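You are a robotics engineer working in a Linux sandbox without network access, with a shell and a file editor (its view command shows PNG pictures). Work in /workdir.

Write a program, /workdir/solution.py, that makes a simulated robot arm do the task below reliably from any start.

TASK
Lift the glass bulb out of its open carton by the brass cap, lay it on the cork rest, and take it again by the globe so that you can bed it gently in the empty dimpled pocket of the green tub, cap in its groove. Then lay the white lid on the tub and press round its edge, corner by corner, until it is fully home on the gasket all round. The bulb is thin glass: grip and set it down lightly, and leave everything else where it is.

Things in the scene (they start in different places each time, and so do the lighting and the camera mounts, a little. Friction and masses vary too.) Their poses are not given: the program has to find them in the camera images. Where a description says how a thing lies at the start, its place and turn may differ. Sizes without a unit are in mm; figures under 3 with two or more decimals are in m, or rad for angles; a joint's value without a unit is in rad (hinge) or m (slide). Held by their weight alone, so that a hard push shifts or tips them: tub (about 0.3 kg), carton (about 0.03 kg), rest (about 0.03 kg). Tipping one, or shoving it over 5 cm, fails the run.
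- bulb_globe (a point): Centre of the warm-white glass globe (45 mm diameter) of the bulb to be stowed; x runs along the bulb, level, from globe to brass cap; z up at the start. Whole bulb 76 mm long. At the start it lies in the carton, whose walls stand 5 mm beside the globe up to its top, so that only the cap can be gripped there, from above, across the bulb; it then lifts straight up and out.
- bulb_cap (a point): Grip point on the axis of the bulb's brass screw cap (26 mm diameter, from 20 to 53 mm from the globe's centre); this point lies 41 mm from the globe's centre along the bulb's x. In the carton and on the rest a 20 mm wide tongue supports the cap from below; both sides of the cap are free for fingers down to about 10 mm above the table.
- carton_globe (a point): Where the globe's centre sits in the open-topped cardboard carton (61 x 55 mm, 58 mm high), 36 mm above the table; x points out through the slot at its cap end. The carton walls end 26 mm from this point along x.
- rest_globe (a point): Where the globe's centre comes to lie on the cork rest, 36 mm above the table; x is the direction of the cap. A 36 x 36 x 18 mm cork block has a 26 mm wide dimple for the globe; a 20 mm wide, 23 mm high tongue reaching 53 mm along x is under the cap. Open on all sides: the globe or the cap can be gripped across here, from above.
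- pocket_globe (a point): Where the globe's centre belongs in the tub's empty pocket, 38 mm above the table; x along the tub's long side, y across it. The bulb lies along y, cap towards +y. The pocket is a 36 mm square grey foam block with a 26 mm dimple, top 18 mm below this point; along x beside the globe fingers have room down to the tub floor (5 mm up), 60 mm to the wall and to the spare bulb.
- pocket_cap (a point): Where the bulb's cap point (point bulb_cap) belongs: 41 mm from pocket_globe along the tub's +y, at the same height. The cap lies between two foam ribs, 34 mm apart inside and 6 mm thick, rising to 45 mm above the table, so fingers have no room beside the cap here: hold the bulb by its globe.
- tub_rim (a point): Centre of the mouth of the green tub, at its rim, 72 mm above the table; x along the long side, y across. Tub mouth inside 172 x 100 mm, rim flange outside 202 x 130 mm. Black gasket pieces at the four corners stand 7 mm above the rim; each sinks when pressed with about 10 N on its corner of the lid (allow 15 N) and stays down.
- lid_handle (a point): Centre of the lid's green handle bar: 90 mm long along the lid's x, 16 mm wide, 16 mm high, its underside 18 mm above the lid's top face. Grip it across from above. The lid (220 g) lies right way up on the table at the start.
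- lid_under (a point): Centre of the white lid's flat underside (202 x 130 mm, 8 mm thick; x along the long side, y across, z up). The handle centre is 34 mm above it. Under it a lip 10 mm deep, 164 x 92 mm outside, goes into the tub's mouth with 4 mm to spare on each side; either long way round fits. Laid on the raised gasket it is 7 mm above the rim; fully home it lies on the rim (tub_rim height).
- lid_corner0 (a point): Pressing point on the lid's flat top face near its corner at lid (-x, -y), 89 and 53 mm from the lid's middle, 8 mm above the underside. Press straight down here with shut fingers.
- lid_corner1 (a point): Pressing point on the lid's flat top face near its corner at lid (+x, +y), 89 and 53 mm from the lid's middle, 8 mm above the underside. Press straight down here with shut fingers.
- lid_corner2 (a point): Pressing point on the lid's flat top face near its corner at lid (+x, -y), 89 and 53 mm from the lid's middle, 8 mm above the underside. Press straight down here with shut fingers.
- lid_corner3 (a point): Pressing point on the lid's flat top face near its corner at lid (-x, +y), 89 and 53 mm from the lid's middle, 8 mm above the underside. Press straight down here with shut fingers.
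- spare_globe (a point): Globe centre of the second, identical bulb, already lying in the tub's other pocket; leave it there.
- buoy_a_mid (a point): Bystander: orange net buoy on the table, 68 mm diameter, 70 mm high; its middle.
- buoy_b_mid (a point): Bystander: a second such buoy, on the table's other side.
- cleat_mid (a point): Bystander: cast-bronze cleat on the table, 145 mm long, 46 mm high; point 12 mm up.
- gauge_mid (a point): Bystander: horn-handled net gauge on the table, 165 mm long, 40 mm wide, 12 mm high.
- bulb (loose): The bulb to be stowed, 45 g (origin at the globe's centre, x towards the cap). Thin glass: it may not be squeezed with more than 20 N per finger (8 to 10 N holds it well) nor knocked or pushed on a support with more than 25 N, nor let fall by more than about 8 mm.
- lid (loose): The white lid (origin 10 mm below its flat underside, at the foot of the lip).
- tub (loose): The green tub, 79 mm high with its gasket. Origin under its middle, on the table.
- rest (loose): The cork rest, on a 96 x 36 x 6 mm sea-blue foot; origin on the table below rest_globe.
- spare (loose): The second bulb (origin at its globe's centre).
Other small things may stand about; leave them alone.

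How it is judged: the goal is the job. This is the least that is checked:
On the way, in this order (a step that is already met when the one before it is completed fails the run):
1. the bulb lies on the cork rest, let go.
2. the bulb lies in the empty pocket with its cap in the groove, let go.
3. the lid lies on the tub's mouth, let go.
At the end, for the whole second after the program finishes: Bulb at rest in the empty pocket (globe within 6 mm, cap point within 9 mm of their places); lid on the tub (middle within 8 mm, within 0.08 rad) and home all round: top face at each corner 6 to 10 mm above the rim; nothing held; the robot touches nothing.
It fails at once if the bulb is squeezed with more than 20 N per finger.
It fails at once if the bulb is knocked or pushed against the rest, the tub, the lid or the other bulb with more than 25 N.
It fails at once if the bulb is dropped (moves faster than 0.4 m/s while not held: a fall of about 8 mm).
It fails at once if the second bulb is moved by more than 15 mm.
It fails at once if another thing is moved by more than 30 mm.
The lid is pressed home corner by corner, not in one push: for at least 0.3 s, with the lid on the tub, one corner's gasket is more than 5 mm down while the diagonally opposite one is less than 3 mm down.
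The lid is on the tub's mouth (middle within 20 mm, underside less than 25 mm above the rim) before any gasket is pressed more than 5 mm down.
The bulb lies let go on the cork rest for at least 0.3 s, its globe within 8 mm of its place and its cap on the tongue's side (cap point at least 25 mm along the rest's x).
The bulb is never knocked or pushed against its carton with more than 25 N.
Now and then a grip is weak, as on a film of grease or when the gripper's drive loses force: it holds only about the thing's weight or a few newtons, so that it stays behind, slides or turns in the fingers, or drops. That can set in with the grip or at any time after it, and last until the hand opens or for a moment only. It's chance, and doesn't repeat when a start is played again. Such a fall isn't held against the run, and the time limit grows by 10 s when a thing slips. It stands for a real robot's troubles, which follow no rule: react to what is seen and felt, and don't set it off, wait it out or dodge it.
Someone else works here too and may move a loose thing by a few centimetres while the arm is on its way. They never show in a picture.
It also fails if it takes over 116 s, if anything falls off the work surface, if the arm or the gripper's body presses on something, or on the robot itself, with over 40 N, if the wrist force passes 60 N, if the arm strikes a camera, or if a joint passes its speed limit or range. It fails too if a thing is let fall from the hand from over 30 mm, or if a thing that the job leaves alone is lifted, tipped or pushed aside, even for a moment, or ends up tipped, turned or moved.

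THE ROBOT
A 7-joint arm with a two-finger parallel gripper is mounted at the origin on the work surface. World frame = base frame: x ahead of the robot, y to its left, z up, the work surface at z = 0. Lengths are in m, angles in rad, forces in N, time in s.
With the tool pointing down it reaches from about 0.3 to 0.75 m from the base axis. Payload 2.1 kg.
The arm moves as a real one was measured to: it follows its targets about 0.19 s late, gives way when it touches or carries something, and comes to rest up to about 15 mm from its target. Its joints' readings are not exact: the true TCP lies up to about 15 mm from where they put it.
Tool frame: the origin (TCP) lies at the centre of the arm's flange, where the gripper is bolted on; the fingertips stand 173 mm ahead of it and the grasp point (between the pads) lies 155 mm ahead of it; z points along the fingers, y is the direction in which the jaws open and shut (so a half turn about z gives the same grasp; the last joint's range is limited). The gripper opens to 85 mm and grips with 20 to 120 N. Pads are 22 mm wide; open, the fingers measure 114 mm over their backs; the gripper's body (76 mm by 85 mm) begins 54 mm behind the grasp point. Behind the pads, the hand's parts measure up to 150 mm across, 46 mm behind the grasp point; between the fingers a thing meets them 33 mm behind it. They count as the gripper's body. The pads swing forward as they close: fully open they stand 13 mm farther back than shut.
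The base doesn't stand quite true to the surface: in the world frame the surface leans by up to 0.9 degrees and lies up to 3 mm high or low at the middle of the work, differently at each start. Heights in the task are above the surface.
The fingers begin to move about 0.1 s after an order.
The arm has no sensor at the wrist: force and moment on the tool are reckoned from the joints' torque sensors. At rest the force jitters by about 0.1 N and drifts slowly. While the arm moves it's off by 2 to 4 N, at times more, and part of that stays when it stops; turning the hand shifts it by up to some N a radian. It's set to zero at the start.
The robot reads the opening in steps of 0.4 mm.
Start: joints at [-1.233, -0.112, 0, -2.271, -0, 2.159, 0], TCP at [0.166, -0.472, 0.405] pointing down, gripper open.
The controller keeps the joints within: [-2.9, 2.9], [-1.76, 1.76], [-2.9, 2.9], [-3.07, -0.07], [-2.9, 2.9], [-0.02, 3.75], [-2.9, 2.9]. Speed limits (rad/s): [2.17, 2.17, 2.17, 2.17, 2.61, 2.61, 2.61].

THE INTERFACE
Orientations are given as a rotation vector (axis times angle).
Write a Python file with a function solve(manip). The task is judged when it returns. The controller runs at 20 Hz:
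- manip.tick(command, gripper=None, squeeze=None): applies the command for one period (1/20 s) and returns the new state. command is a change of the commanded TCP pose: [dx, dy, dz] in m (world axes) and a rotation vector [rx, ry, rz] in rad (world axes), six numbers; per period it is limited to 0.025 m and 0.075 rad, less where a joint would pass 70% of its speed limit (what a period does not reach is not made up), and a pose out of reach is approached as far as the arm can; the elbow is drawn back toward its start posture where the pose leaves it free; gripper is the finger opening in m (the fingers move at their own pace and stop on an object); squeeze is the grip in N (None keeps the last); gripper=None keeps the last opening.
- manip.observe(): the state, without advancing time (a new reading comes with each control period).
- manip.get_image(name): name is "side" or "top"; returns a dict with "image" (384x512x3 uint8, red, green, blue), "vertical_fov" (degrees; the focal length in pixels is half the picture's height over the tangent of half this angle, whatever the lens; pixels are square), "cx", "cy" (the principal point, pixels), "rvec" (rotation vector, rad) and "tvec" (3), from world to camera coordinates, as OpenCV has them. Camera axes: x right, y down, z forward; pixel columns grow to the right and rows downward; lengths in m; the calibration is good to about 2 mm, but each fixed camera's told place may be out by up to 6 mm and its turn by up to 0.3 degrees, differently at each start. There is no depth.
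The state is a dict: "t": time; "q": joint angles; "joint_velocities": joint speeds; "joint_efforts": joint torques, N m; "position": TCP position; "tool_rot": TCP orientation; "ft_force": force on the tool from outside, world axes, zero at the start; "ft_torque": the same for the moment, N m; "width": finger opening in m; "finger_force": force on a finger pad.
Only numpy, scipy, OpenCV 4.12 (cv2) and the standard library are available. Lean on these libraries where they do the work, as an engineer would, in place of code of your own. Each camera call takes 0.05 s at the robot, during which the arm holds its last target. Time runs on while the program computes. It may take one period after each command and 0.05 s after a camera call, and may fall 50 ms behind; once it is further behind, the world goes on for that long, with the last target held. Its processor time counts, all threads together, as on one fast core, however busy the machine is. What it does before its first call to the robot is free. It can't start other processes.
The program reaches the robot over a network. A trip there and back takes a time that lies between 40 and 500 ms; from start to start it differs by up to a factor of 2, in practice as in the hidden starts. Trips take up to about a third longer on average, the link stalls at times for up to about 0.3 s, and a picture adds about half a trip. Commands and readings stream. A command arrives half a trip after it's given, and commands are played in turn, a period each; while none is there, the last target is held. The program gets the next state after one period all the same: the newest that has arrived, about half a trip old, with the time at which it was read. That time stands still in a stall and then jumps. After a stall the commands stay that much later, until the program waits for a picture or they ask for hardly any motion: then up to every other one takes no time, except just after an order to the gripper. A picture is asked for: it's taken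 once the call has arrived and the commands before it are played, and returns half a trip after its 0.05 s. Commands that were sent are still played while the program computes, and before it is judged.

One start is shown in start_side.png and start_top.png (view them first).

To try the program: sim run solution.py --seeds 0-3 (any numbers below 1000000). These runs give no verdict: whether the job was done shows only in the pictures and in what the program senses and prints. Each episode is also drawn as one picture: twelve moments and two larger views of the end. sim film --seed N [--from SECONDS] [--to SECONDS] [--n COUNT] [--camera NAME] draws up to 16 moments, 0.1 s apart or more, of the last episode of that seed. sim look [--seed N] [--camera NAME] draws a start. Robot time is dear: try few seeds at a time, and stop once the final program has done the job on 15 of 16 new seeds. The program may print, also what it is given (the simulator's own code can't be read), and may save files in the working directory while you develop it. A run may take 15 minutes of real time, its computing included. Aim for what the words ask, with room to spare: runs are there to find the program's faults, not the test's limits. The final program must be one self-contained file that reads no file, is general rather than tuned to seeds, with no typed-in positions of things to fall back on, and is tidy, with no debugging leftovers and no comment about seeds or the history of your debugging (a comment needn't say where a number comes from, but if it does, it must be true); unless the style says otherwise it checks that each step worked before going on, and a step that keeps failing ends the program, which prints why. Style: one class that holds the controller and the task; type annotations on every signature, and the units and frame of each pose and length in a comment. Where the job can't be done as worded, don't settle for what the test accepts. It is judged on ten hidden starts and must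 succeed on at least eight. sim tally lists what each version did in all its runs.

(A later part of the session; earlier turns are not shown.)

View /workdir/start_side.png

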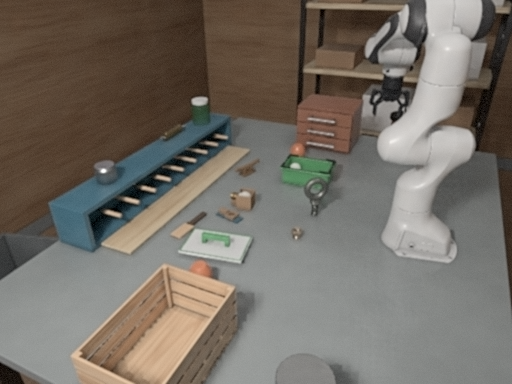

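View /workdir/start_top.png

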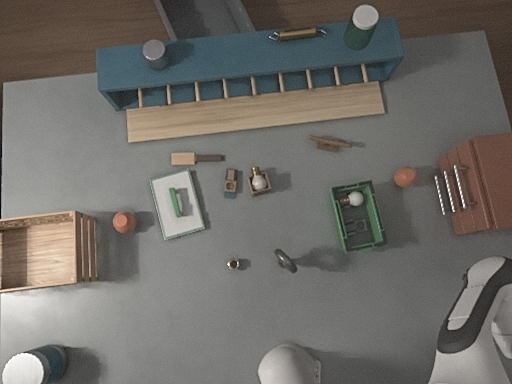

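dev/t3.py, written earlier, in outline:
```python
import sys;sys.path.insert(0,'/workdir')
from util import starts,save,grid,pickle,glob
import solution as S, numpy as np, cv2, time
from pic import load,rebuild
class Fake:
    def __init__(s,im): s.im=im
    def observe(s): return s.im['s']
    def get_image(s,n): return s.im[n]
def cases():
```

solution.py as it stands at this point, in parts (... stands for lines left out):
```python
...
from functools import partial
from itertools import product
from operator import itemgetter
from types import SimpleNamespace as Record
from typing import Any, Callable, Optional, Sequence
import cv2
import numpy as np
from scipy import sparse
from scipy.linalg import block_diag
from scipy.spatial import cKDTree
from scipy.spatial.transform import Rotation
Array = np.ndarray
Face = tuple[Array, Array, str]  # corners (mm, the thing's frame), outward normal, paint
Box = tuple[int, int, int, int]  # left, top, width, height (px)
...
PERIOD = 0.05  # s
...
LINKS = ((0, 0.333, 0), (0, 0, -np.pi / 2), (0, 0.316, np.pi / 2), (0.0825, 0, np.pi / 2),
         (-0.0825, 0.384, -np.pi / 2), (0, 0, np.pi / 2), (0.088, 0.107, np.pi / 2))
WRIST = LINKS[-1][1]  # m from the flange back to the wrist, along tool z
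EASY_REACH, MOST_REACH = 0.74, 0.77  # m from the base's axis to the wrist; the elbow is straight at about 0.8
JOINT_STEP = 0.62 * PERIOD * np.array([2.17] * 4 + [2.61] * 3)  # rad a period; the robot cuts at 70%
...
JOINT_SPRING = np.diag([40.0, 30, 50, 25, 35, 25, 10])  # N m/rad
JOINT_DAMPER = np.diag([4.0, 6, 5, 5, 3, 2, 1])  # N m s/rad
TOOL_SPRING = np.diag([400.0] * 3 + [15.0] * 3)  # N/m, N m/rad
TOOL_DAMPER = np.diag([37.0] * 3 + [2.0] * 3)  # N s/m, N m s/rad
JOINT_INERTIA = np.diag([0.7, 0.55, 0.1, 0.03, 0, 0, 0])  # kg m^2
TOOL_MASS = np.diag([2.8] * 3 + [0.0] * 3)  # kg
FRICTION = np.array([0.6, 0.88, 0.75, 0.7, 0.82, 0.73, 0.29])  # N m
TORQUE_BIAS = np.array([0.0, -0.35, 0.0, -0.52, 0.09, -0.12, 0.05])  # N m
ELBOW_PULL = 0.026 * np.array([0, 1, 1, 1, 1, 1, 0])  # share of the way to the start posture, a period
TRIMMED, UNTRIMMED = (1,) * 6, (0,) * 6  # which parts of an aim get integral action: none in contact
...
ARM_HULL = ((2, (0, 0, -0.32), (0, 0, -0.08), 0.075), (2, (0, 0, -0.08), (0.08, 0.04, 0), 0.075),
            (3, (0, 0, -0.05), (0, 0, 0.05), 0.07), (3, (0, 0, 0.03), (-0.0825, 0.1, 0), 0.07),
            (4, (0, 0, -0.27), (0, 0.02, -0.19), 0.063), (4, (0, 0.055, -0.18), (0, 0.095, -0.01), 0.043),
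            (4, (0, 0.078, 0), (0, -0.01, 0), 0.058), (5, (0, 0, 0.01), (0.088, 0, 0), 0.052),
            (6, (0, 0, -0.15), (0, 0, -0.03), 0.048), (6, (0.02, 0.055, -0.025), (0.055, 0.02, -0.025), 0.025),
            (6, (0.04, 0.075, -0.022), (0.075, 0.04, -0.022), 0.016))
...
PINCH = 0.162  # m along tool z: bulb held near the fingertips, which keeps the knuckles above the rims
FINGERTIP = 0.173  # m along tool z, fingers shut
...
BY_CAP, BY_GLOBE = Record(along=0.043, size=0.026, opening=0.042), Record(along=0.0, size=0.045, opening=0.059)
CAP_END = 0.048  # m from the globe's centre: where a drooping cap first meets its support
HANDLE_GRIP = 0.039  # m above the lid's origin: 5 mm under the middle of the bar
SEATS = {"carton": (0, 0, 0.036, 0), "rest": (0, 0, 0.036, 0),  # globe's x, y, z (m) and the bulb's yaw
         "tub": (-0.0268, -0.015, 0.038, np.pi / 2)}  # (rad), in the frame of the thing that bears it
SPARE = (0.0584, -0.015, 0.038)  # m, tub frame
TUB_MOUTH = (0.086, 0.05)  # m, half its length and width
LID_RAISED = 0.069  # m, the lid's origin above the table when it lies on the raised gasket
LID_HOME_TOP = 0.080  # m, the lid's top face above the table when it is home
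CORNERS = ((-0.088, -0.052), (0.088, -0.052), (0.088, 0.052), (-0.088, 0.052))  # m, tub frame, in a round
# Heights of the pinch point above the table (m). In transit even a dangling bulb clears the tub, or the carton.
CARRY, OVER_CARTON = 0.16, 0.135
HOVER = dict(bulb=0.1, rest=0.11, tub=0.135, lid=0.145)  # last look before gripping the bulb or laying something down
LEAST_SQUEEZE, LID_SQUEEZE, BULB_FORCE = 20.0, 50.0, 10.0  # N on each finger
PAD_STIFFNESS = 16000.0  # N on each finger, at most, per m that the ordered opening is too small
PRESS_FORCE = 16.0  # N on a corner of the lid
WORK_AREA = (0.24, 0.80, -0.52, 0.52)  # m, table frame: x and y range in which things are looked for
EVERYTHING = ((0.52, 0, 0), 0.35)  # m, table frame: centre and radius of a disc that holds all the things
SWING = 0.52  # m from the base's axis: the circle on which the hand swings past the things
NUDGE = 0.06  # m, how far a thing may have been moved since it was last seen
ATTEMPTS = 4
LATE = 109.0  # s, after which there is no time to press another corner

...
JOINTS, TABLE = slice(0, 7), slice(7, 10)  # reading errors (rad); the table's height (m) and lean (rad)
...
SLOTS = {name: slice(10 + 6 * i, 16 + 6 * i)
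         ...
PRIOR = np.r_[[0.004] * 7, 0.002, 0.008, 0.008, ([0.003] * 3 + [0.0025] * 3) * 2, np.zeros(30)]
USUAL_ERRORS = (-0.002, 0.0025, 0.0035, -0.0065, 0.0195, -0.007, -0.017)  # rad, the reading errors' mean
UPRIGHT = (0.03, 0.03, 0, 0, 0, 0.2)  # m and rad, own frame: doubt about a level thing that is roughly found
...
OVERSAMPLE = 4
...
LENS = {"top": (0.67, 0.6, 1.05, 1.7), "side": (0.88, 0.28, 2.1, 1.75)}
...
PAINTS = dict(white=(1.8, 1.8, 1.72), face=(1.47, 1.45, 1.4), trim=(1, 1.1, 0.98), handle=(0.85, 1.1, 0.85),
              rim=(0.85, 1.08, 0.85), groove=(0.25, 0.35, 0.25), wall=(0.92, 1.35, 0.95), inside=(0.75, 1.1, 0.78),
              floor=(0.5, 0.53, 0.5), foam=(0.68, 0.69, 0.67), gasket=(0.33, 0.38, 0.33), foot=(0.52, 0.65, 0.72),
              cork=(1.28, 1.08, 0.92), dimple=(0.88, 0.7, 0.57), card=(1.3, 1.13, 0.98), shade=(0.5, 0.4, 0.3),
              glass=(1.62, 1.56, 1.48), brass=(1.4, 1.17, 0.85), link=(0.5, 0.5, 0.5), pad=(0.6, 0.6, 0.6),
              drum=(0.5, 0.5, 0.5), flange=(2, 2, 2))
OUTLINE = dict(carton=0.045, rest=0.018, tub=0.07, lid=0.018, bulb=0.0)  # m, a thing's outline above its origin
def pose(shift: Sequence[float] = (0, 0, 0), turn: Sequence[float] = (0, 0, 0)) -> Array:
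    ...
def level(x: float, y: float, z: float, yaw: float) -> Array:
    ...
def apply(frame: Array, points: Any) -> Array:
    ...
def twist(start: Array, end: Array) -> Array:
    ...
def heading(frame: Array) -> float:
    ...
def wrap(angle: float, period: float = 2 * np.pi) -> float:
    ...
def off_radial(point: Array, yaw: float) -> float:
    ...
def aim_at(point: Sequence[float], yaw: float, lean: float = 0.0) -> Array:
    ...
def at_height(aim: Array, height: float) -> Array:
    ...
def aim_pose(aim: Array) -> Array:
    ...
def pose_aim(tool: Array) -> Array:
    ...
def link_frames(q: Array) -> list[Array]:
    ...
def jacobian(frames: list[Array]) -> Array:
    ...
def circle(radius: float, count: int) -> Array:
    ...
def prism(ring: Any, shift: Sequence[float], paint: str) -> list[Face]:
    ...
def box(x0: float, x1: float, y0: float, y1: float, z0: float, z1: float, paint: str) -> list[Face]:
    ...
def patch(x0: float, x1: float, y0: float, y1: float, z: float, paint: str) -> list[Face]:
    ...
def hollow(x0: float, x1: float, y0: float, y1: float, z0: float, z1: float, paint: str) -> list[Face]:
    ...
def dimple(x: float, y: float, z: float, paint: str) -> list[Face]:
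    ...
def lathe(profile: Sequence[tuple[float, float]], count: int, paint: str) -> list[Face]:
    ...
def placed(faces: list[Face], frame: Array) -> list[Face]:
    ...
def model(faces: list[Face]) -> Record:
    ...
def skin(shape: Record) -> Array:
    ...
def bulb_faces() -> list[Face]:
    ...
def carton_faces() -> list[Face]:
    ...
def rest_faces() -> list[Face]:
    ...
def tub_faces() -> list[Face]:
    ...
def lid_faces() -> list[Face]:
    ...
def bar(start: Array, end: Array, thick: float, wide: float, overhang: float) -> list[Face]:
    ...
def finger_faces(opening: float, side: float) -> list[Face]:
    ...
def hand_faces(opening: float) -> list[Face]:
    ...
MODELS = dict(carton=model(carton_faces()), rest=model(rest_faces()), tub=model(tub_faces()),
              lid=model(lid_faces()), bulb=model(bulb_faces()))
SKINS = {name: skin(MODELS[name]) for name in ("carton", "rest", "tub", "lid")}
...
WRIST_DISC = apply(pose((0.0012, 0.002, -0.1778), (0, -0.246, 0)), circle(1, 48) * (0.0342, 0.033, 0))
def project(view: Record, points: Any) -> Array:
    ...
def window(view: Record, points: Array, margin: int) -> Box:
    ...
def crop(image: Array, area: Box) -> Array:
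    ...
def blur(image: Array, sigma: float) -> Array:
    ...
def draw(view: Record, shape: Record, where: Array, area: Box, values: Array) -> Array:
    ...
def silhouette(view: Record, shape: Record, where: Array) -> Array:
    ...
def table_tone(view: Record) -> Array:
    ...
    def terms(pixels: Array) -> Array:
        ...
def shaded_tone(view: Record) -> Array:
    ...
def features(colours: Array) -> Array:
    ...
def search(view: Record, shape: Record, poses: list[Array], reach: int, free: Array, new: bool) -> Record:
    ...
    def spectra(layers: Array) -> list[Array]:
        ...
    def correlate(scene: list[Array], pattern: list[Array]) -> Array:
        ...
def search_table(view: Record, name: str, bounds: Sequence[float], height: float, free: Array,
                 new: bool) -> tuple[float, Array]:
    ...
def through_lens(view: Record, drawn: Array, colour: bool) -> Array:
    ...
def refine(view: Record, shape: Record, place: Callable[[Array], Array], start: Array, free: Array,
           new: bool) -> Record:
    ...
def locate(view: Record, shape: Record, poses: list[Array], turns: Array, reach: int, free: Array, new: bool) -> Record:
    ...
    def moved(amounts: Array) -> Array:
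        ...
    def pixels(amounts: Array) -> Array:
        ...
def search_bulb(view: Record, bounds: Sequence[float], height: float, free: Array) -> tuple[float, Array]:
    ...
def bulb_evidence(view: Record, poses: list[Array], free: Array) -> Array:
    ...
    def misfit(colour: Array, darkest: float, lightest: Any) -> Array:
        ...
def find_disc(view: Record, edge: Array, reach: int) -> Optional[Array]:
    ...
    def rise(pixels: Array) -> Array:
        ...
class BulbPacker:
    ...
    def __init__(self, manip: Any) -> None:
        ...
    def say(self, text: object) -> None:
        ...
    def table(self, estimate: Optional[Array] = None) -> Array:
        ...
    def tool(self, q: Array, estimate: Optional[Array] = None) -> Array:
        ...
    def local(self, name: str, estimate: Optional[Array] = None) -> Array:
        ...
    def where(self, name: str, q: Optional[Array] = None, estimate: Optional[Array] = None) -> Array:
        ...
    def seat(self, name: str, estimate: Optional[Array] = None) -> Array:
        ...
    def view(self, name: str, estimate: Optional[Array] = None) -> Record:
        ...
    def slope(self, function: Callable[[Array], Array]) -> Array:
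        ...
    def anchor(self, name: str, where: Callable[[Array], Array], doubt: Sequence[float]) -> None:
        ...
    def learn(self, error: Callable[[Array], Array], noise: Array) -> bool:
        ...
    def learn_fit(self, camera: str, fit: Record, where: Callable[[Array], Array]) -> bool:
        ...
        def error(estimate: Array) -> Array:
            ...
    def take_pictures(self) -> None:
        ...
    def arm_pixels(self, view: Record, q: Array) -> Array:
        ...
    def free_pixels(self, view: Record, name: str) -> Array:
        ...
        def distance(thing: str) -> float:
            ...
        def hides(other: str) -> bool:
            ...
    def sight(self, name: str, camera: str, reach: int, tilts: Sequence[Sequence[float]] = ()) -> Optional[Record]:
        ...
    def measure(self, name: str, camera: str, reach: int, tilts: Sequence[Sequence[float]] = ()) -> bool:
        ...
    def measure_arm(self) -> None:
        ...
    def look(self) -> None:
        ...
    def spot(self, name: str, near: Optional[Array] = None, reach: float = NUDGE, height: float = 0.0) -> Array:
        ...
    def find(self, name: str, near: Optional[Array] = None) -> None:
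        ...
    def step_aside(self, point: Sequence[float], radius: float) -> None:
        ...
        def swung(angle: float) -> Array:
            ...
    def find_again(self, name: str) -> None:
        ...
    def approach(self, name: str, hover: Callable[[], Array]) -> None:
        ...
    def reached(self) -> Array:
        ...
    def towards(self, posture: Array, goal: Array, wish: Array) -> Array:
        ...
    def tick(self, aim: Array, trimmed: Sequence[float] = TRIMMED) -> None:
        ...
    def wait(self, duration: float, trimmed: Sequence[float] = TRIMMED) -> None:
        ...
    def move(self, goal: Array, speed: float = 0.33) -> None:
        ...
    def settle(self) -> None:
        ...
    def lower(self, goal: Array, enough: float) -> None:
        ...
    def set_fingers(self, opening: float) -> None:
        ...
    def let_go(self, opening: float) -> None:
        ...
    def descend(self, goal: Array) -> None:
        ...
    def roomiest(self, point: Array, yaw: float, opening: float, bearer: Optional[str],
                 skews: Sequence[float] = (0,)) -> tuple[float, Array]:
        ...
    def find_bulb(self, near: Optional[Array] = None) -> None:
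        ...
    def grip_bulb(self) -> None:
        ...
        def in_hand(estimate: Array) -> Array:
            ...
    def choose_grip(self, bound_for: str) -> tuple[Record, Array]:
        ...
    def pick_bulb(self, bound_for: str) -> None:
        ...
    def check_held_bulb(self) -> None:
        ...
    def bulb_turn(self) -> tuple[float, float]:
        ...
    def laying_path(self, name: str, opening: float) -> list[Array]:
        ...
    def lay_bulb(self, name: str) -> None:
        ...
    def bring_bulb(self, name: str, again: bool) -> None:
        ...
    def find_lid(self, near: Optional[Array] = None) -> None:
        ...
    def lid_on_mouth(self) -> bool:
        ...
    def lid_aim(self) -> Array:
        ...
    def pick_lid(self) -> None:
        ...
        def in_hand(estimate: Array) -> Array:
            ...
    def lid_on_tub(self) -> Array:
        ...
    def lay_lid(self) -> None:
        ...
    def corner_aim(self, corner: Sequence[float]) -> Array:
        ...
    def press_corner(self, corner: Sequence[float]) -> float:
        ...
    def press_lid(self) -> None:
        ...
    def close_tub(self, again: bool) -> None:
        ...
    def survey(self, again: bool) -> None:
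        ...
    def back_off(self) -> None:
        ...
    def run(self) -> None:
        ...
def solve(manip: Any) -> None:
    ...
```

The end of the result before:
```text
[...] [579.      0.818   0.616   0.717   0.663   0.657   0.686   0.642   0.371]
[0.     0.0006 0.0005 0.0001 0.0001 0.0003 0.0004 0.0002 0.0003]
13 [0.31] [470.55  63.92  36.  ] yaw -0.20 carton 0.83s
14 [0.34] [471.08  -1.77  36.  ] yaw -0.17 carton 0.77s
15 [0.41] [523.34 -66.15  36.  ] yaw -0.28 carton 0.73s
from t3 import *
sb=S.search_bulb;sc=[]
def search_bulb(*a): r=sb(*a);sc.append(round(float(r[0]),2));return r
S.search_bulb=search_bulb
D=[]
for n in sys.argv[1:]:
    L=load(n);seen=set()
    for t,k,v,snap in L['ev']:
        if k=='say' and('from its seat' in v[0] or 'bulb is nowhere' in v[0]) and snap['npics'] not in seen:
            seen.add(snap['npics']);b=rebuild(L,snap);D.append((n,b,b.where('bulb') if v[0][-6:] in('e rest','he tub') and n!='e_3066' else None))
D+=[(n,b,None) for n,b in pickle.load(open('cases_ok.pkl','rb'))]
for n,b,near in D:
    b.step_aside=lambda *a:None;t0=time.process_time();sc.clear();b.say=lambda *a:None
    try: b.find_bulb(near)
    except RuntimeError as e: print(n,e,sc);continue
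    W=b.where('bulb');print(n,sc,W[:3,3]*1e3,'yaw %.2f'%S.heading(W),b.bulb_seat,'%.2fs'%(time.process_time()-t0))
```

```bash
cd /workdir/dev; cat > t16.py <<'E'
from t3 import *
import os
st=starts();base=st[0];tiles=[];sc={};o=S.search_table
def spy(v,name,*a): r=o(v,name,*a);sc.setdefault(name,[]).append(r[0]);return r
S.search_table=spy
for f in sorted(glob.glob('looks/*.png')):
    im=dict(base);im['top']=dict(base['top'],image=cv2.imread(f)[...,::-1].copy())
    b=S.BulbPacker(Fake(im));b.take_pictures();row=[]
    for n in("tub","lid","carton","rest"):
        b.find(n);v=b.view('top');W=b.where(n);R={'tub':.13,'lid':.13}.get(n,.07);z=S.OUTLINE[n]
        src=S.project(v,S.apply(W,[(R,R,z),(R,-R,z),(-R,-R,z),(-R,R,z)]))
        row.append(cv2.warpPerspective(v.image,cv2.getPerspectiveTransform(np.float32(src),np.float32([(0,0),(56,0),(56,56),(0,56)])),(56,56)))
    tiles.append(np.hstack(row))
save('/tmp/a.png',grid(tiles,7));print({k:(round(min(v),2),round(np.median(v),2)) for k,v in sc.items()})
# dry run of the pressing with an arm that follows exactly
L=load('7777');snap=[e[3] for e in L['ev'] if e[1]=='say'][-1]
for xy,yaw in (((.591,-.372),.03),((.65,-.33),-.3),((.65,.33),.1),((.66,.34),3.0),((.36,.24),0)):
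    b=rebuild(L,snap);b.anchors['tub']=S.level(*xy,0,yaw);b.posture=np.array(snap['state']['q']);b.aim=S.pose_aim(b.tool(b.posture));b.trail=[b.aim];b.commanded=S.link_frames(b.posture)[-1];b.delay=5;Q=[];lag=[]
    class M:
        def tick(s,c,g,q): Q.append(b.posture.copy());return dict(b.state,q=b.posture.copy(),t=b.state['t']+.05)
    b.manip=M();b.press_lid();Q=np.array(Q);print(xy,'q4max %.2f'%Q[:,3].max(),'speed',(np.abs(np.diff(Q,axis=0)).max(0)/.05).round(2),'q range',Q.min(0),Q.max(0))
E
OMP_NUM_THREADS=1 python t16.py
```

View /tmp/a.png

```text
{'tub': (0.61, np.float64(0.75)), 'lid': (0.63, np.float64(0.76)), 'carton': (0.8, np.float64(0.84)), 'rest': (0.74, np.float64(0.81))}
 87.4 s: pressed in turn, the corners were [ 0.1 -0.1  0.  -0.  -0.1 -0.2 -0.  -0.1] mm above home
(0.591, -0.372) q4max -1.30 speed [0.31 0.77 0.15 1.29 0.06 0.64 0.4 ] q range [-0.73  0.06 -0.13 -2.28 -0.03  2.14 -0.57] [-0.42  0.85  0.   -1.3   0.    2.42 -0.14]
 87.6 s: pressed in turn, the corners were [ 0.1 -0.2 -0.2  0.1  0.  -0.2 -0.2  0.1] mm above home
(0.65, -0.33) q4max -1.28 speed [0.37 0.69 0.19 1.03 0.06 0.4  0.48] q range [-0.73  0.06 -0.13 -2.28 -0.03  2.17 -0.57] [-0.38  0.88 -0.   -1.28  0.    2.5  -0.1 ]
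 89.4 s: pressed in turn, the corners were [ 0.1 -0.1 -0.2  0.1  0.1 -0.1 -0.2  0.1] mm above home
(0.65, 0.33) q4max -1.28 speed [0.47 0.69 0.25 1.04 0.06 0.47 0.55] q range [-0.73  0.06 -0.13 -2.28 -0.13  2.15 -0.57] [ 0.59  0.89  0.25 -1.28  0.    2.52  0.96]
 90.4 s: pressed in turn, the corners were [ 0.1  0.2  0.2 -0.  -0.1  0.1  0.1 -0. ] mm above home
(0.66, 0.34) q4max -1.26 speed [0.49 0.66 0.19 1.05 0.12 0.62 0.47] q range [-0.73  0.06 -0.13 -2.28 -0.09  2.19 -0.57] [ 0.61  0.89  0.14 -1.26  0.08  2.52  0.97]
 89.7 s: pressed in turn, the corners were [ 0.1  0.  -0.  -0.1 -0.1 -0.1 -0.2 -0.2] mm above home
(0.36, 0.24) q4max -2.21 speed [0.51 0.82 0.34 0.92 0.33 0.8  0.58] q range [-0.73 -0.52 -0.13 -2.91 -0.05  2.33 -0.57] [ 0.75  0.25  0.39 -2.21  0.25  2.64  1.08]
```

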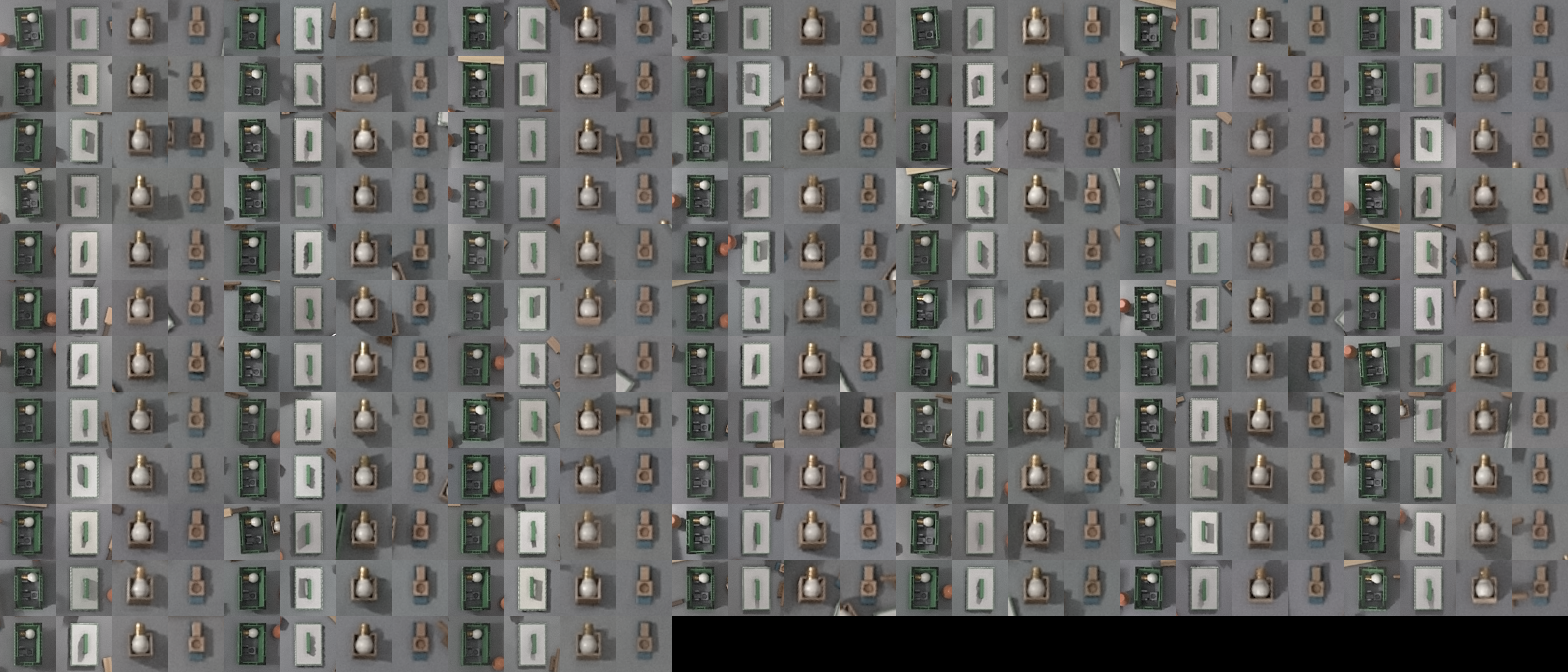

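```bash
cd /workdir && sim run solution.py --seeds 121,509,562,563 2>&1
```

```text
seed 121: ran (90.6 s, 2.29 s of it while the program computed)
  peaks (forces smoothed over 0.04 s; joint_speed as a share of its limit): {'wrist_N': 21.23, 'joint_speed': 0.57}; upsets: ['rest was moved 15 mm at 6.4 s']
  printed:
     17.5 s: on a second look the rest is 16 mm from where it was
     23.6 s: the bulb is set down +1.0 mm from the expected height
     27.1 s: the bulb lies 1 mm and +0.08 rad from its seat on the rest
     42.9 s: the bulb is set down -0.4 mm from the expected height
     46.4 s: the bulb lies 3 mm and +0.01 rad from its seat on the tub
     62.3 s: the lid is set down +1.1 mm from the expected height
     65.7 s: the lid lies at [-0.4 -0.3 70. ] mm and +0.007 rad in the tub's frame
     88.6 s: pressed in turn, the corners were [-2.3 -2.7 -2.  -3.1 -3.6 -3.7 -2.6 -3.1] mm above home
     89.1 s: done
seed 509: ran (82.38 s, 2.56 s of it while the program computed)
  peaks (forces smoothed over 0.04 s; joint_speed as a share of its limit): {'wrist_N': 21.84, 'joint_speed': 0.58}
  printed:
     18.0 s: the bulb is set down -0.5 mm from the expected height
     21.4 s: the bulb lies 2 mm and -0.12 rad from its seat on the rest
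     36.6 s: the bulb is set down +1.3 mm from the expected height
     39.9 s: the bulb lies 3 mm and -0.01 rad from its seat on the tub
     54.2 s: the lid is set down +0.1 mm from the expected height
     57.6 s: the lid lies at [ 0.8 -0.3 69.4] mm and -0.001 rad in the tub's frame
     80.4 s: pressed in turn, the corners were [ 1.2 -0.5 -0.3  0.5  0.  -1.2 -1.   0.5] mm above home
     80.9 s: done
seed 562: ran (95.68 s, 2.91 s of it while the program computed)
  peaks (forces smoothed over 0.04 s; joint_speed as a share of its limit): {'wrist_N': 23.11, 'joint_speed': 0.42}; upsets: ['rest was moved 33 mm at 3.8 s']
  printed:
     18.8 s: on a second look the rest is 35 mm from where it was
     25.3 s: the bulb is set down -0.1 mm from the expected height
     28.9 s: the bulb lies 2 mm and +0.04 rad from its seat on the rest
     45.6 s: the bulb is set down -0.6 mm from the expected height
     49.2 s: the bulb lies 2 mm and -0.04 rad from its seat on the tub
     66.9 s: the lid is set down +0.6 mm from the expected height
     70.2 s: the lid lies at [ 0.9 -0.5 69.4] mm and -0.001 rad in the tub's frame
     93.6 s: pressed in turn, the corners were [ 1.1  0.6  0.  -0.2  0.1 -0.4 -0.6 -0.2] mm above home
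     94.1 s: done
seed 563: ran (88.97 s, 2.47 s of it while the program computed)
  peaks (forces smoothed over 0.04 s; joint_speed as a share of its limit): {'wrist_N': 22.64, 'joint_speed': 0.59}; upsets: ['rest was moved 24 mm at 2.8 s']
  printed:
     17.3 s: on a second look the rest is 23 mm from where it was
     23.1 s: the bulb is set down +1.1 mm from the expected height
     26.4 s: the bulb lies 1 mm and -0.15 rad from its seat on the rest
     41.9 s: the bulb is set down +0.7 mm from the expected height
     45.3 s: the bulb lies 2 mm and -0.05 rad from its seat on the tub
     61.1 s: the lid is set down -0.0 mm from the expected height
     64.4 s: the lid lies at [ 0.5  1.9 68.9] mm and +0.003 rad in the tub's frame
     87.0 s: pressed in turn, the corners were [ 1.5 -0.1 -0.4 -0.1  0.3 -1.2 -0.9 -0.1] mm above home
     87.5 s: done
seed 121 drawn, picture: /workdir/pics/film_85_121.png
seed 509 drawn, picture: /workdir/pics/film_85_509.png
seed 562 drawn, picture: /workdir/pics/film_85_562.png
seed 563 drawn, picture: /workdir/pics/film_85_563.png
4 run
```

View /workdir/pics/film_85_563.png

```bash
cd /workdir && sim tally | tail -1; md5sum solution.py
```

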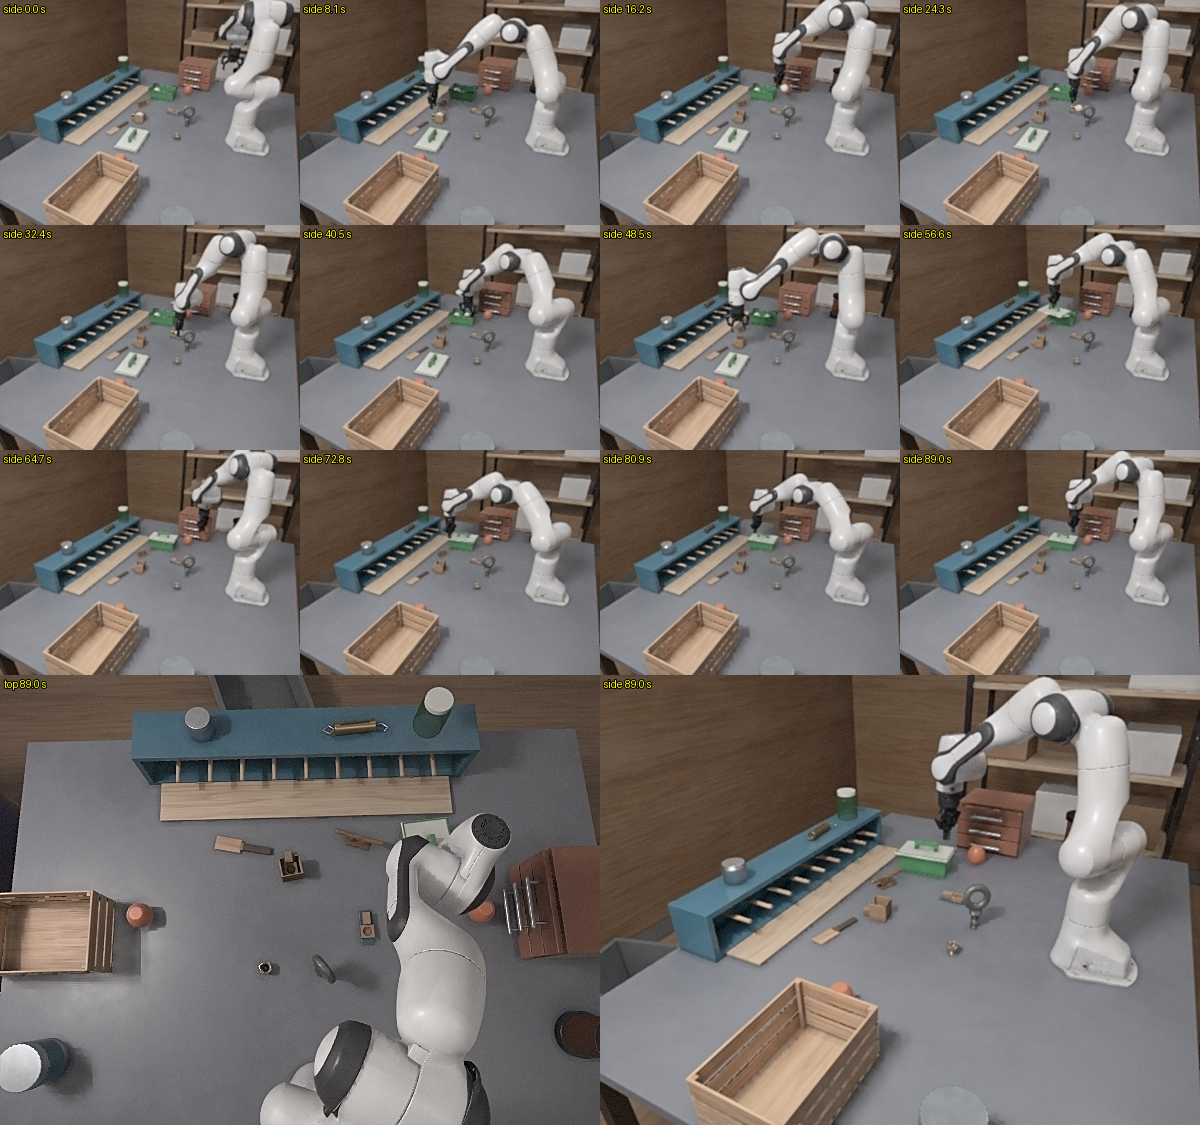

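```text
version 21, solution.py as it stands: 4 runs, on seeds 121,509,562-563; peak wrist force 23 N, highest fall 1 mm, largest shift of a thing to be left alone 2 mm
8343511627fdf138df9bd52c107bc299  solution.py
```

```bash
cd /workdir && sed -i 's/x and y range in which things are looked for/x and y range of the free part of the table/' solution.py && python - <<'E'
import ast,re
s=open('solution.py').read();t=ast.parse(s)
print('unannotated',[f.name for f in ast.walk(t) if isinstance(f,ast.FunctionDef) and (f.returns is None or any(a.annotation is None for a in f.args.args if a.arg!='self'))])
names=[n.id for x in t.body if isinstance(x,ast.Assign) for n in ast.walk(x.targets[0]) if isinstance(n,ast.Name)]+[f.name for f in ast.walk(t) if isinstance(f,ast.FunctionDef)]
print('unused',[n for n in names if len(re.findall(r'\b'+n+r'\b',s))<2],'long',sum(len(l)>120 for l in s.split('\n')),re.findall(r'seed|open\(|debug|TODO',s))
E
md5sum solution.py; sim run solution.py --seeds 124-127 | grep -v drawn
```

```text
unannotated []
unused ['__init__'] long 0 []
c802d54c0b405e3eaab8a0155b5dc976  solution.py
seed 124: ran (87.54 s, 2.55 s of it while the program computed)
  peaks (forces smoothed over 0.04 s; joint_speed as a share of its limit): {'wrist_N': 22.27, 'joint_speed': 0.57}
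  printed:
     18.8 s: the bulb is set down +1.0 mm from the expected height
     22.3 s: the bulb lies 1 mm and -0.03 rad from its seat on the rest
     39.7 s: the bulb is set down -0.6 mm from the expected height
     43.2 s: the bulb lies 3 mm and -0.05 rad from its seat on the tub
     58.5 s: the lid is set down -0.1 mm from the expected height
     62.1 s: the lid lies at [ 0.8 -0.7 68.7] mm and -0.001 rad in the tub's frame
     85.5 s: pressed in turn, the corners were [ 1.8 -0.4 -0.6  0.6  0.6 -1.3 -1.2  0.6] mm above home
     86.0 s: done
seed 125: ran (90.86 s, 2.75 s of it while the program computed)
  peaks (forces smoothed over 0.04 s; joint_speed as a share of its limit): {'wrist_N': 23.95, 'joint_speed': 0.61}; upsets: ['rest was moved 32 mm at 3.5 s']
  printed:
     18.6 s: on a second look the rest is 34 mm from where it was
     24.7 s: the bulb is set down -0.5 mm from the expected height
     28.2 s: the bulb lies 1 mm and +0.13 rad from its seat on the rest
     44.2 s: the bulb is set down +1.0 mm from the expected height
     47.7 s: the bulb lies 2 mm and -0.06 rad from its seat on the tub
     62.7 s: the lid is set down +1.0 mm from the expected height
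     66.0 s: the lid lies at [ 0.1  1.4 69.6] mm and +0.006 rad in the tub's frame
     88.8 s: pressed in turn, the corners were [ 1.1  0.7 -0.1 -0.6 -0.3 -0.3 -0.7 -0.7] mm above home
     89.3 s: done
seed 126: ran (87.19 s, 2.58 s of it while the program computed)
  peaks (forces smoothed over 0.04 s; joint_speed as a share of its limit): {'wrist_N': 22.88, 'joint_speed': 0.59}; upsets: ['rest was moved 18 mm at 4.8 s']
  printed:
     16.7 s: on a second look the rest is 17 mm from where it was
     22.9 s: the bulb is set down -0.3 mm from the expected height
     26.3 s: the bulb lies 1 mm and +0.09 rad from its seat on the rest
     42.2 s: the bulb is set down +2.1 mm from the expected height
     45.5 s: the bulb lies 2 mm and +0.03 rad from its seat on the tub
     59.6 s: the lid is set down -0.1 mm from the expected height
     62.7 s: the lid lies at [ 0.9  1.6 68.9] mm and +0.005 rad in the tub's frame
     85.1 s: pressed in turn, the corners were [ 0.6 -0.2 -1.  -1.1 -0.8 -1.2 -1.6 -1.1] mm above home
     85.6 s: done
seed 127: ran (81.89 s, 2.05 s of it while the program computed)
  peaks (forces smoothed over 0.04 s; joint_speed as a share of its limit): {'wrist_N': 23.25, 'joint_speed': 0.57}
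  printed:
     17.4 s: the bulb is set down -1.7 mm from the expected height
     20.8 s: the bulb lies 1 mm and +0.06 rad from its seat on the rest
     36.1 s: the bulb is set down +2.0 mm from the expected height
     39.4 s: the bulb lies 3 mm and -0.02 rad from its seat on the tub
     54.0 s: the lid is set down +1.4 mm from the expected height
     57.2 s: the lid lies at [ 0.6  0.7 70.5] mm and +0.003 rad in the tub's frame
     79.6 s: pressed in turn, the corners were [2.8 3.3 2.2 0.8 1.5 2.4 1.7 0.8] mm above home
     80.2 s: done
4 run
```

```bash
cd /workdir && sim run solution.py --seeds 128-131
```

```text
seed 128: ran (90.92 s, 2.85 s of it while the program computed)
  peaks (forces smoothed over 0.04 s; joint_speed as a share of its limit): {'wrist_N': 20.81, 'joint_speed': 0.52}
  printed:
     20.1 s: the bulb is set down +0.8 mm from the expected height
     23.8 s: the bulb lies 3 mm and -0.08 rad from its seat on the rest
     40.5 s: the bulb is set down +0.1 mm from the expected height
     44.1 s: the bulb lies 3 mm and +0.01 rad from its seat on the tub
     61.2 s: the lid is set down -2.2 mm from the expected height
     65.2 s: the lid lies at [-1.   2.  67.7] mm and -0.001 rad in the tub's frame
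     88.6 s: pressed in turn, the corners were [-0.4 -1.8 -1.9 -1.5 -1.5 -2.6 -2.5 -1.5] mm above home
     89.2 s: done
seed 129: ran (91.47 s, 2.77 s of it while the program computed)
  peaks (forces smoothed over 0.04 s; joint_speed as a share of its limit): {'wrist_N': 22.06, 'joint_speed': 0.54}
  printed:
     17.9 s: on a second look the rest is 2 mm from where it was
     24.6 s: the bulb is set down -1.7 mm from the expected height
     28.1 s: the bulb lies 1 mm and -0.06 rad from its seat on the rest
     44.1 s: the bulb is set down +1.7 mm from the expected height
     47.5 s: the bulb lies 2 mm and +0.05 rad from its seat on the tub
     63.1 s: the lid is set down +0.6 mm from the expected height
     66.3 s: the lid lies at [ 1.7 -1.1 69.1] mm and -0.004 rad in the tub's frame
     89.4 s: pressed in turn, the corners were [-0.7  0.7  0.4 -1.7 -1.9 -0.3 -0.  -1.8] mm above home
     90.0 s: done
seed 130: ran (94.7 s, 2.84 s of it while the program computed)
  peaks (forces smoothed over 0.04 s; joint_speed as a share of its limit): {'wrist_N': 21.28, 'joint_speed': 0.56}; upsets: ['rest was moved 34 mm at 3.4 s']
  printed:
     18.7 s: on a second look the rest is 35 mm from where it was
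     25.0 s: the bulb is set down +0.4 mm from the expected height
     28.7 s: the bulb lies 2 mm and +0.06 rad from its seat on the rest
     45.8 s: the bulb is set down +0.1 mm from the expected height
     49.2 s: the bulb lies 2 mm and -0.03 rad from its seat on the tub
     65.5 s: the lid is set down +0.4 mm from the expected height
     69.0 s: the lid lies at [ 0.4 -0.6 69.5] mm and -0.001 rad in the tub's frame
     92.4 s: pressed in turn, the corners were [ 0.6 -1.1 -1.2 -0.6 -0.6 -2.  -1.8 -0.6] mm above home
     93.0 s: done
seed 131: ran (85.83 s, 2.38 s of it while the program computed)
  peaks (forces smoothed over 0.04 s; joint_speed as a share of its limit): {'wrist_N': 20.85, 'joint_speed': 0.62}
  printed:
     18.7 s: the bulb is set down +0.6 mm from the expected height
     22.1 s: the bulb lies 1 mm and +0.10 rad from its seat on the rest
     37.7 s: the bulb is set down -0.0 mm from the expected height
     41.2 s: the bulb lies 2 mm and -0.00 rad from its seat on the tub
     57.1 s: the lid is set down -0.3 mm from the expected height
     60.4 s: the lid lies at [-0.5  3.1 68.9] mm and +0.004 rad in the tub's frame
     83.7 s: pressed in turn, the corners were [-1.2 -2.4 -3.1 -2.6 -2.5 -3.5 -3.7 -2.6] mm above home
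     84.3 s: done
seed 128 drawn, picture: /workdir/pics/film_93_128.png
seed 129 drawn, picture: /workdir/pics/film_93_129.png
seed 130 drawn, picture: /workdir/pics/film_93_130.png
seed 131 drawn, picture: /workdir/pics/film_93_131.png
4 run
```

```bash
cd /workdir && sim run solution.py --seeds 132-135
```

```text
seed 132: ran (86.15 s, 2.79 s of it while the program computed)
  peaks (forces smoothed over 0.04 s; joint_speed as a share of its limit): {'wrist_N': 22.03, 'joint_speed': 0.57}
  printed:
     19.2 s: the bulb is set down -0.7 mm from the expected height
     22.9 s: the bulb lies 1 mm and +0.08 rad from its seat on the rest
     39.0 s: the bulb is set down -0.0 mm from the expected height
     42.2 s: the bulb lies 2 mm and -0.05 rad from its seat on the tub
     57.1 s: the lid is set down +0.2 mm from the expected height
     60.5 s: the lid lies at [ 0.5 -0.3 69.3] mm and +0.001 rad in the tub's frame
     84.1 s: pressed in turn, the corners were [1.5 1.6 1.1 0.1 0.2 0.6 0.6 0.1] mm above home
     84.6 s: done
seed 133: ran (94.6 s, 2.61 s of it while the program computed)
  peaks (forces smoothed over 0.04 s; joint_speed as a share of its limit): {'wrist_N': 23.58, 'joint_speed': 0.54}; upsets: ['rest was moved 21 mm at 5.5 s']
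  printed:
     18.6 s: on a second look the rest is 20 mm from where it was
     25.5 s: the bulb is set down -0.3 mm from the expected height
     29.2 s: the bulb lies 1 mm and -0.09 rad from its seat on the rest
     45.8 s: the bulb is set down +0.2 mm from the expected height
     49.3 s: the bulb lies 2 mm and -0.01 rad from its seat on the tub
     65.8 s: the lid is set down +0.6 mm from the expected height
     69.3 s: the lid lies at [ 0.3  1.2 69.4] mm and +0.003 rad in the tub's frame
     92.5 s: pressed in turn, the corners were [-0.5 -0.8 -1.4 -1.8 -1.9 -1.9 -1.9 -1.9] mm above home
     93.0 s: done
seed 134: ran (91.75 s, 3.49 s of it while the program computed)
  peaks (forces smoothed over 0.04 s; joint_speed as a share of its limit): {'wrist_N': 22.71, 'joint_speed': 0.48}; upsets: ['rest was moved 31 mm at 6.2 s']
  printed:
     17.7 s: on a second look the rest is 31 mm from where it was
     24.1 s: the bulb is set down +0.0 mm from the expected height
     27.8 s: the bulb lies 0 mm and +0.08 rad from its seat on the rest
     44.1 s: the bulb is set down -0.7 mm from the expected height
     47.4 s: the bulb lies 3 mm and -0.10 rad from its seat on the tub
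     63.2 s: the lid is set down +0.9 mm from the expected height
     66.3 s: the lid lies at [ 1.9 -1.9 68.8] mm and +0.001 rad in the tub's frame
     89.5 s: pressed in turn, the corners were [-0.2 -0.2 -0.5 -1.2 -1.1 -1.  -1.  -1.1] mm above home
     90.0 s: done
seed 135: ran (84.05 s, 2.33 s of it while the program computed)
  peaks (forces smoothed over 0.04 s; joint_speed as a share of its limit): {'wrist_N': 23.98, 'joint_speed': 0.52}
  printed:
     19.1 s: the bulb is set down +0.0 mm from the expected height
     22.4 s: the bulb lies 1 mm and +0.11 rad from its seat on the rest
     38.1 s: the bulb is set down +1.8 mm from the expected height
     41.3 s: the bulb lies 2 mm and -0.02 rad from its seat on the tub
     56.6 s: the lid is set down -0.3 mm from the expected height
     59.7 s: the lid lies at [ 1.   1.2 68.7] mm and +0.004 rad in the tub's frame
     82.0 s: pressed in turn, the corners were [ 1.5 -0.3 -0.8  0.3  0.3 -1.3 -1.4  0.3] mm above home
     82.5 s: done
seed 132 drawn, picture: /workdir/pics/film_97_132.png
seed 133 drawn, picture: /workdir/pics/film_97_133.png
seed 134 drawn, picture: /workdir/pics/film_97_134.png
seed 135 drawn, picture: /workdir/pics/film_97_135.png
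4 run
```

```bash
cd /workdir && sim run solution.py --seeds 136-139; sim tally | tail -6; md5sum solution.py
```

```text
seed 136: ran (91.95 s, 2.73 s of it while the program computed)
  peaks (forces smoothed over 0.04 s; joint_speed as a share of its limit): {'wrist_N': 23.51, 'joint_speed': 0.53}; upsets: ['rest was moved 29 mm at 3.7 s']
  printed:
     18.6 s: on a second look the rest is 30 mm from where it was
     24.9 s: the bulb is set down +0.2 mm from the expected height
     28.5 s: the bulb lies 1 mm and -0.10 rad from its seat on the rest
     44.9 s: the bulb is set down +0.2 mm from the expected height
     48.1 s: the bulb lies 1 mm and +0.02 rad from its seat on the tub
     63.8 s: the lid is set down -0.6 mm from the expected height
     67.0 s: the lid lies at [ 0.2  1.8 68.4] mm and +0.002 rad in the tub's frame
     89.8 s: pressed in turn, the corners were [-0.2 -0.6 -1.2 -1.6 -1.5 -1.6 -1.8 -1.6] mm above home
     90.2 s: done
seed 137: ran (94.42 s, 2.99 s of it while the program computed)
  peaks (forces smoothed over 0.04 s; joint_speed as a share of its limit): {'wrist_N': 22.22, 'joint_speed': 0.54}; upsets: ['rest was moved 26 mm at 3.4 s']
  printed:
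     18.7 s: on a second look the rest is 25 mm from where it was
     25.3 s: the bulb is set down +0.6 mm from the expected height
     29.0 s: the bulb lies 1 mm and -0.02 rad from its seat on the rest
     46.4 s: the bulb is set down +1.3 mm from the expected height
     50.1 s: the bulb lies 3 mm and +0.03 rad from its seat on the tub
     65.5 s: the lid is set down +0.6 mm from the expected height
     69.1 s: the lid lies at [ 2.2  2.2 69.6] mm and +0.003 rad in the tub's frame
     92.3 s: pressed in turn, the corners were [ 1.7  2.   1.  -0.   0.5  1.1  0.5 -0.1] mm above home
     92.9 s: done
seed 138: ran (82.71 s, 2.64 s of it while the program computed)
  peaks (forces smoothed over 0.04 s; joint_speed as a share of its limit): {'wrist_N': 21.04, 'joint_speed': 0.6}
  printed:
     17.9 s: the bulb is set down +1.0 mm from the expected height
     21.4 s: the bulb lies 2 mm and +0.08 rad from its seat on the rest
     36.0 s: the bulb is set down -0.0 mm from the expected height
     39.3 s: the bulb lies 2 mm and +0.03 rad from its seat on the tub
     55.0 s: the lid is set down +0.2 mm from the expected height
     58.2 s: the lid lies at [ 0.9  1.8 69. ] mm and +0.002 rad in the tub's frame
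     80.7 s: pressed in turn, the corners were [-0.9 -2.3 -2.7 -2.  -2.1 -3.3 -3.3 -2. ] mm above home
     81.2 s: done
seed 139: ran (89.41 s, 2.53 s of it while the program computed)
  peaks (forces smoothed over 0.04 s; joint_speed as a share of its limit): {'wrist_N': 21.42, 'joint_speed': 0.63}
  printed:
     19.6 s: the bulb is set down -0.4 mm from the expected height
     23.5 s: the bulb lies 1 mm and -0.05 rad from its seat on the rest
     41.1 s: the bulb is set down -0.7 mm from the expected height
     44.7 s: the bulb lies 2 mm and -0.02 rad from its seat on the tub
     60.6 s: the lid is set down -2.0 mm from the expected height
     64.2 s: the lid lies at [ 1.8  1.7 67.1] mm and +0.003 rad in the tub's frame
     87.3 s: pressed in turn, the corners were [-1.8 -2.5 -2.8 -3.1 -3.3 -3.5 -3.4 -3.1] mm above home
     87.9 s: done
seed 136 drawn, picture: /workdir/pics/film_101_136.png
seed 137 drawn, picture: /workdir/pics/film_101_137.png
seed 138 drawn, picture: /workdir/pics/film_101_138.png
seed 139 drawn, picture: /workdir/pics/film_101_139.png
4 run
version 17, solution.py: 8 runs, on seeds 100-107; peak wrist force 24 N, highest fall 1 mm, largest shift of a thing to be left alone 3 mm
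version 18, dev/traced.py: 1 runs, on seeds 106; peak wrist force 2 N, highest fall 0 mm, largest shift of a thing to be left alone 0 mm
version 19, solution.py: 16 runs, on seeds 108-123; peak wrist force 52 N, highest fall 1 mm, largest shift of a thing to be left alone 153 mm
version 20, dev/traced.py: 1 runs, on seeds 121; peak wrist force 33 N, highest fall 0 mm, largest shift of a thing to be left alone 129 mm
version 21, solution.py: 4 runs, on seeds 121,509,562-563; peak wrist force 23 N, highest fall 1 mm, largest shift of a thing to be left alone 2 mm
version 22, solution.py as it stands: 16 runs, on seeds 124-139; peak wrist force 24 N, highest fall 1 mm, largest shift of a thing to be left alone 4 mm
c802d54c0b405e3eaab8a0155b5dc976  solution.py
```

View /workdir/pics/film_101_137.png

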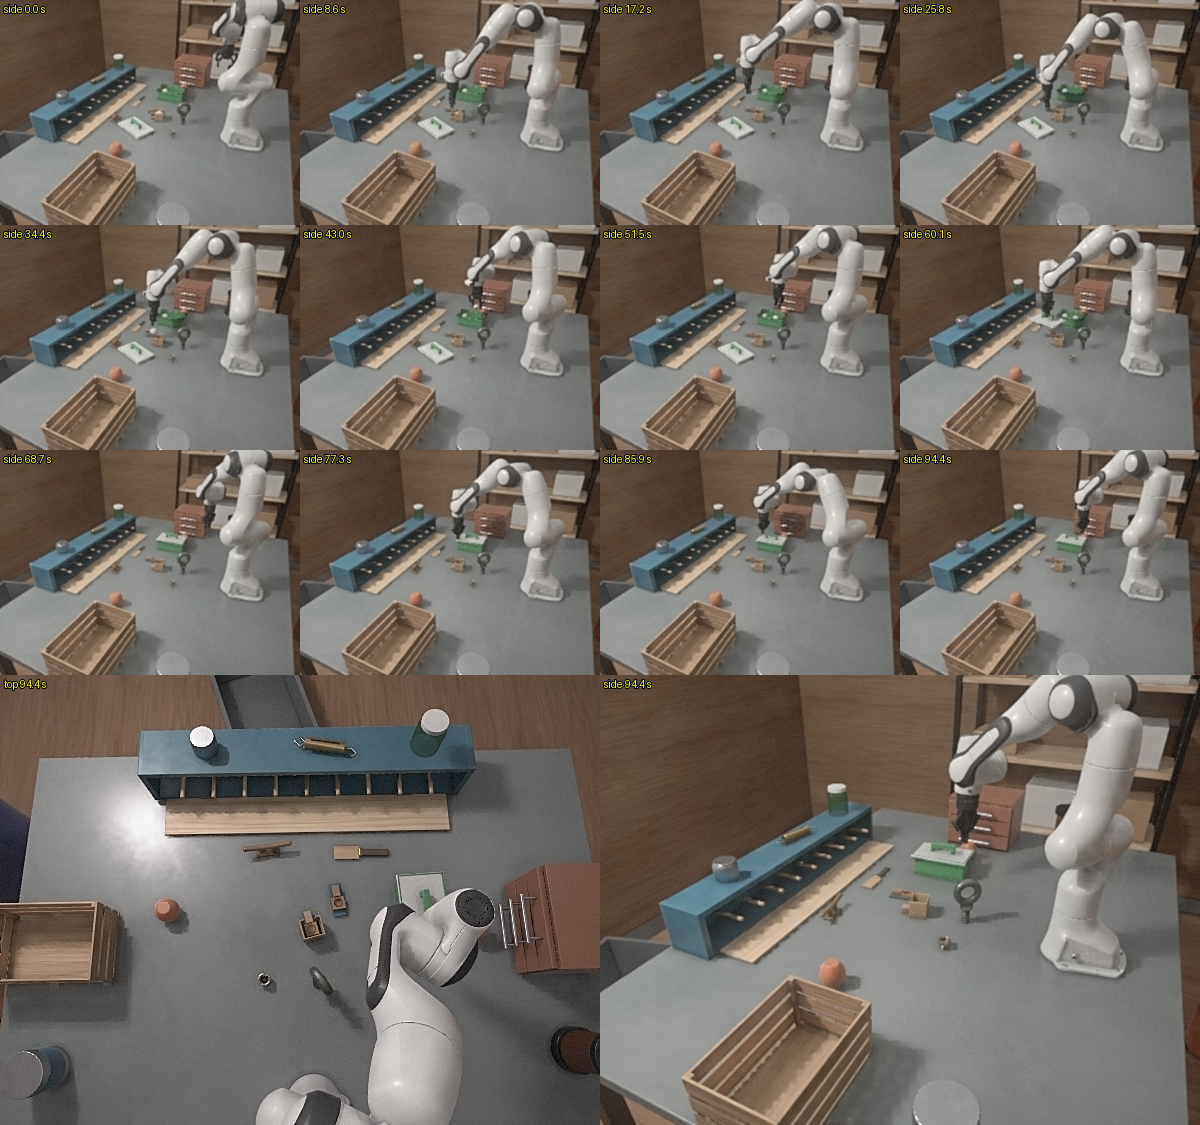

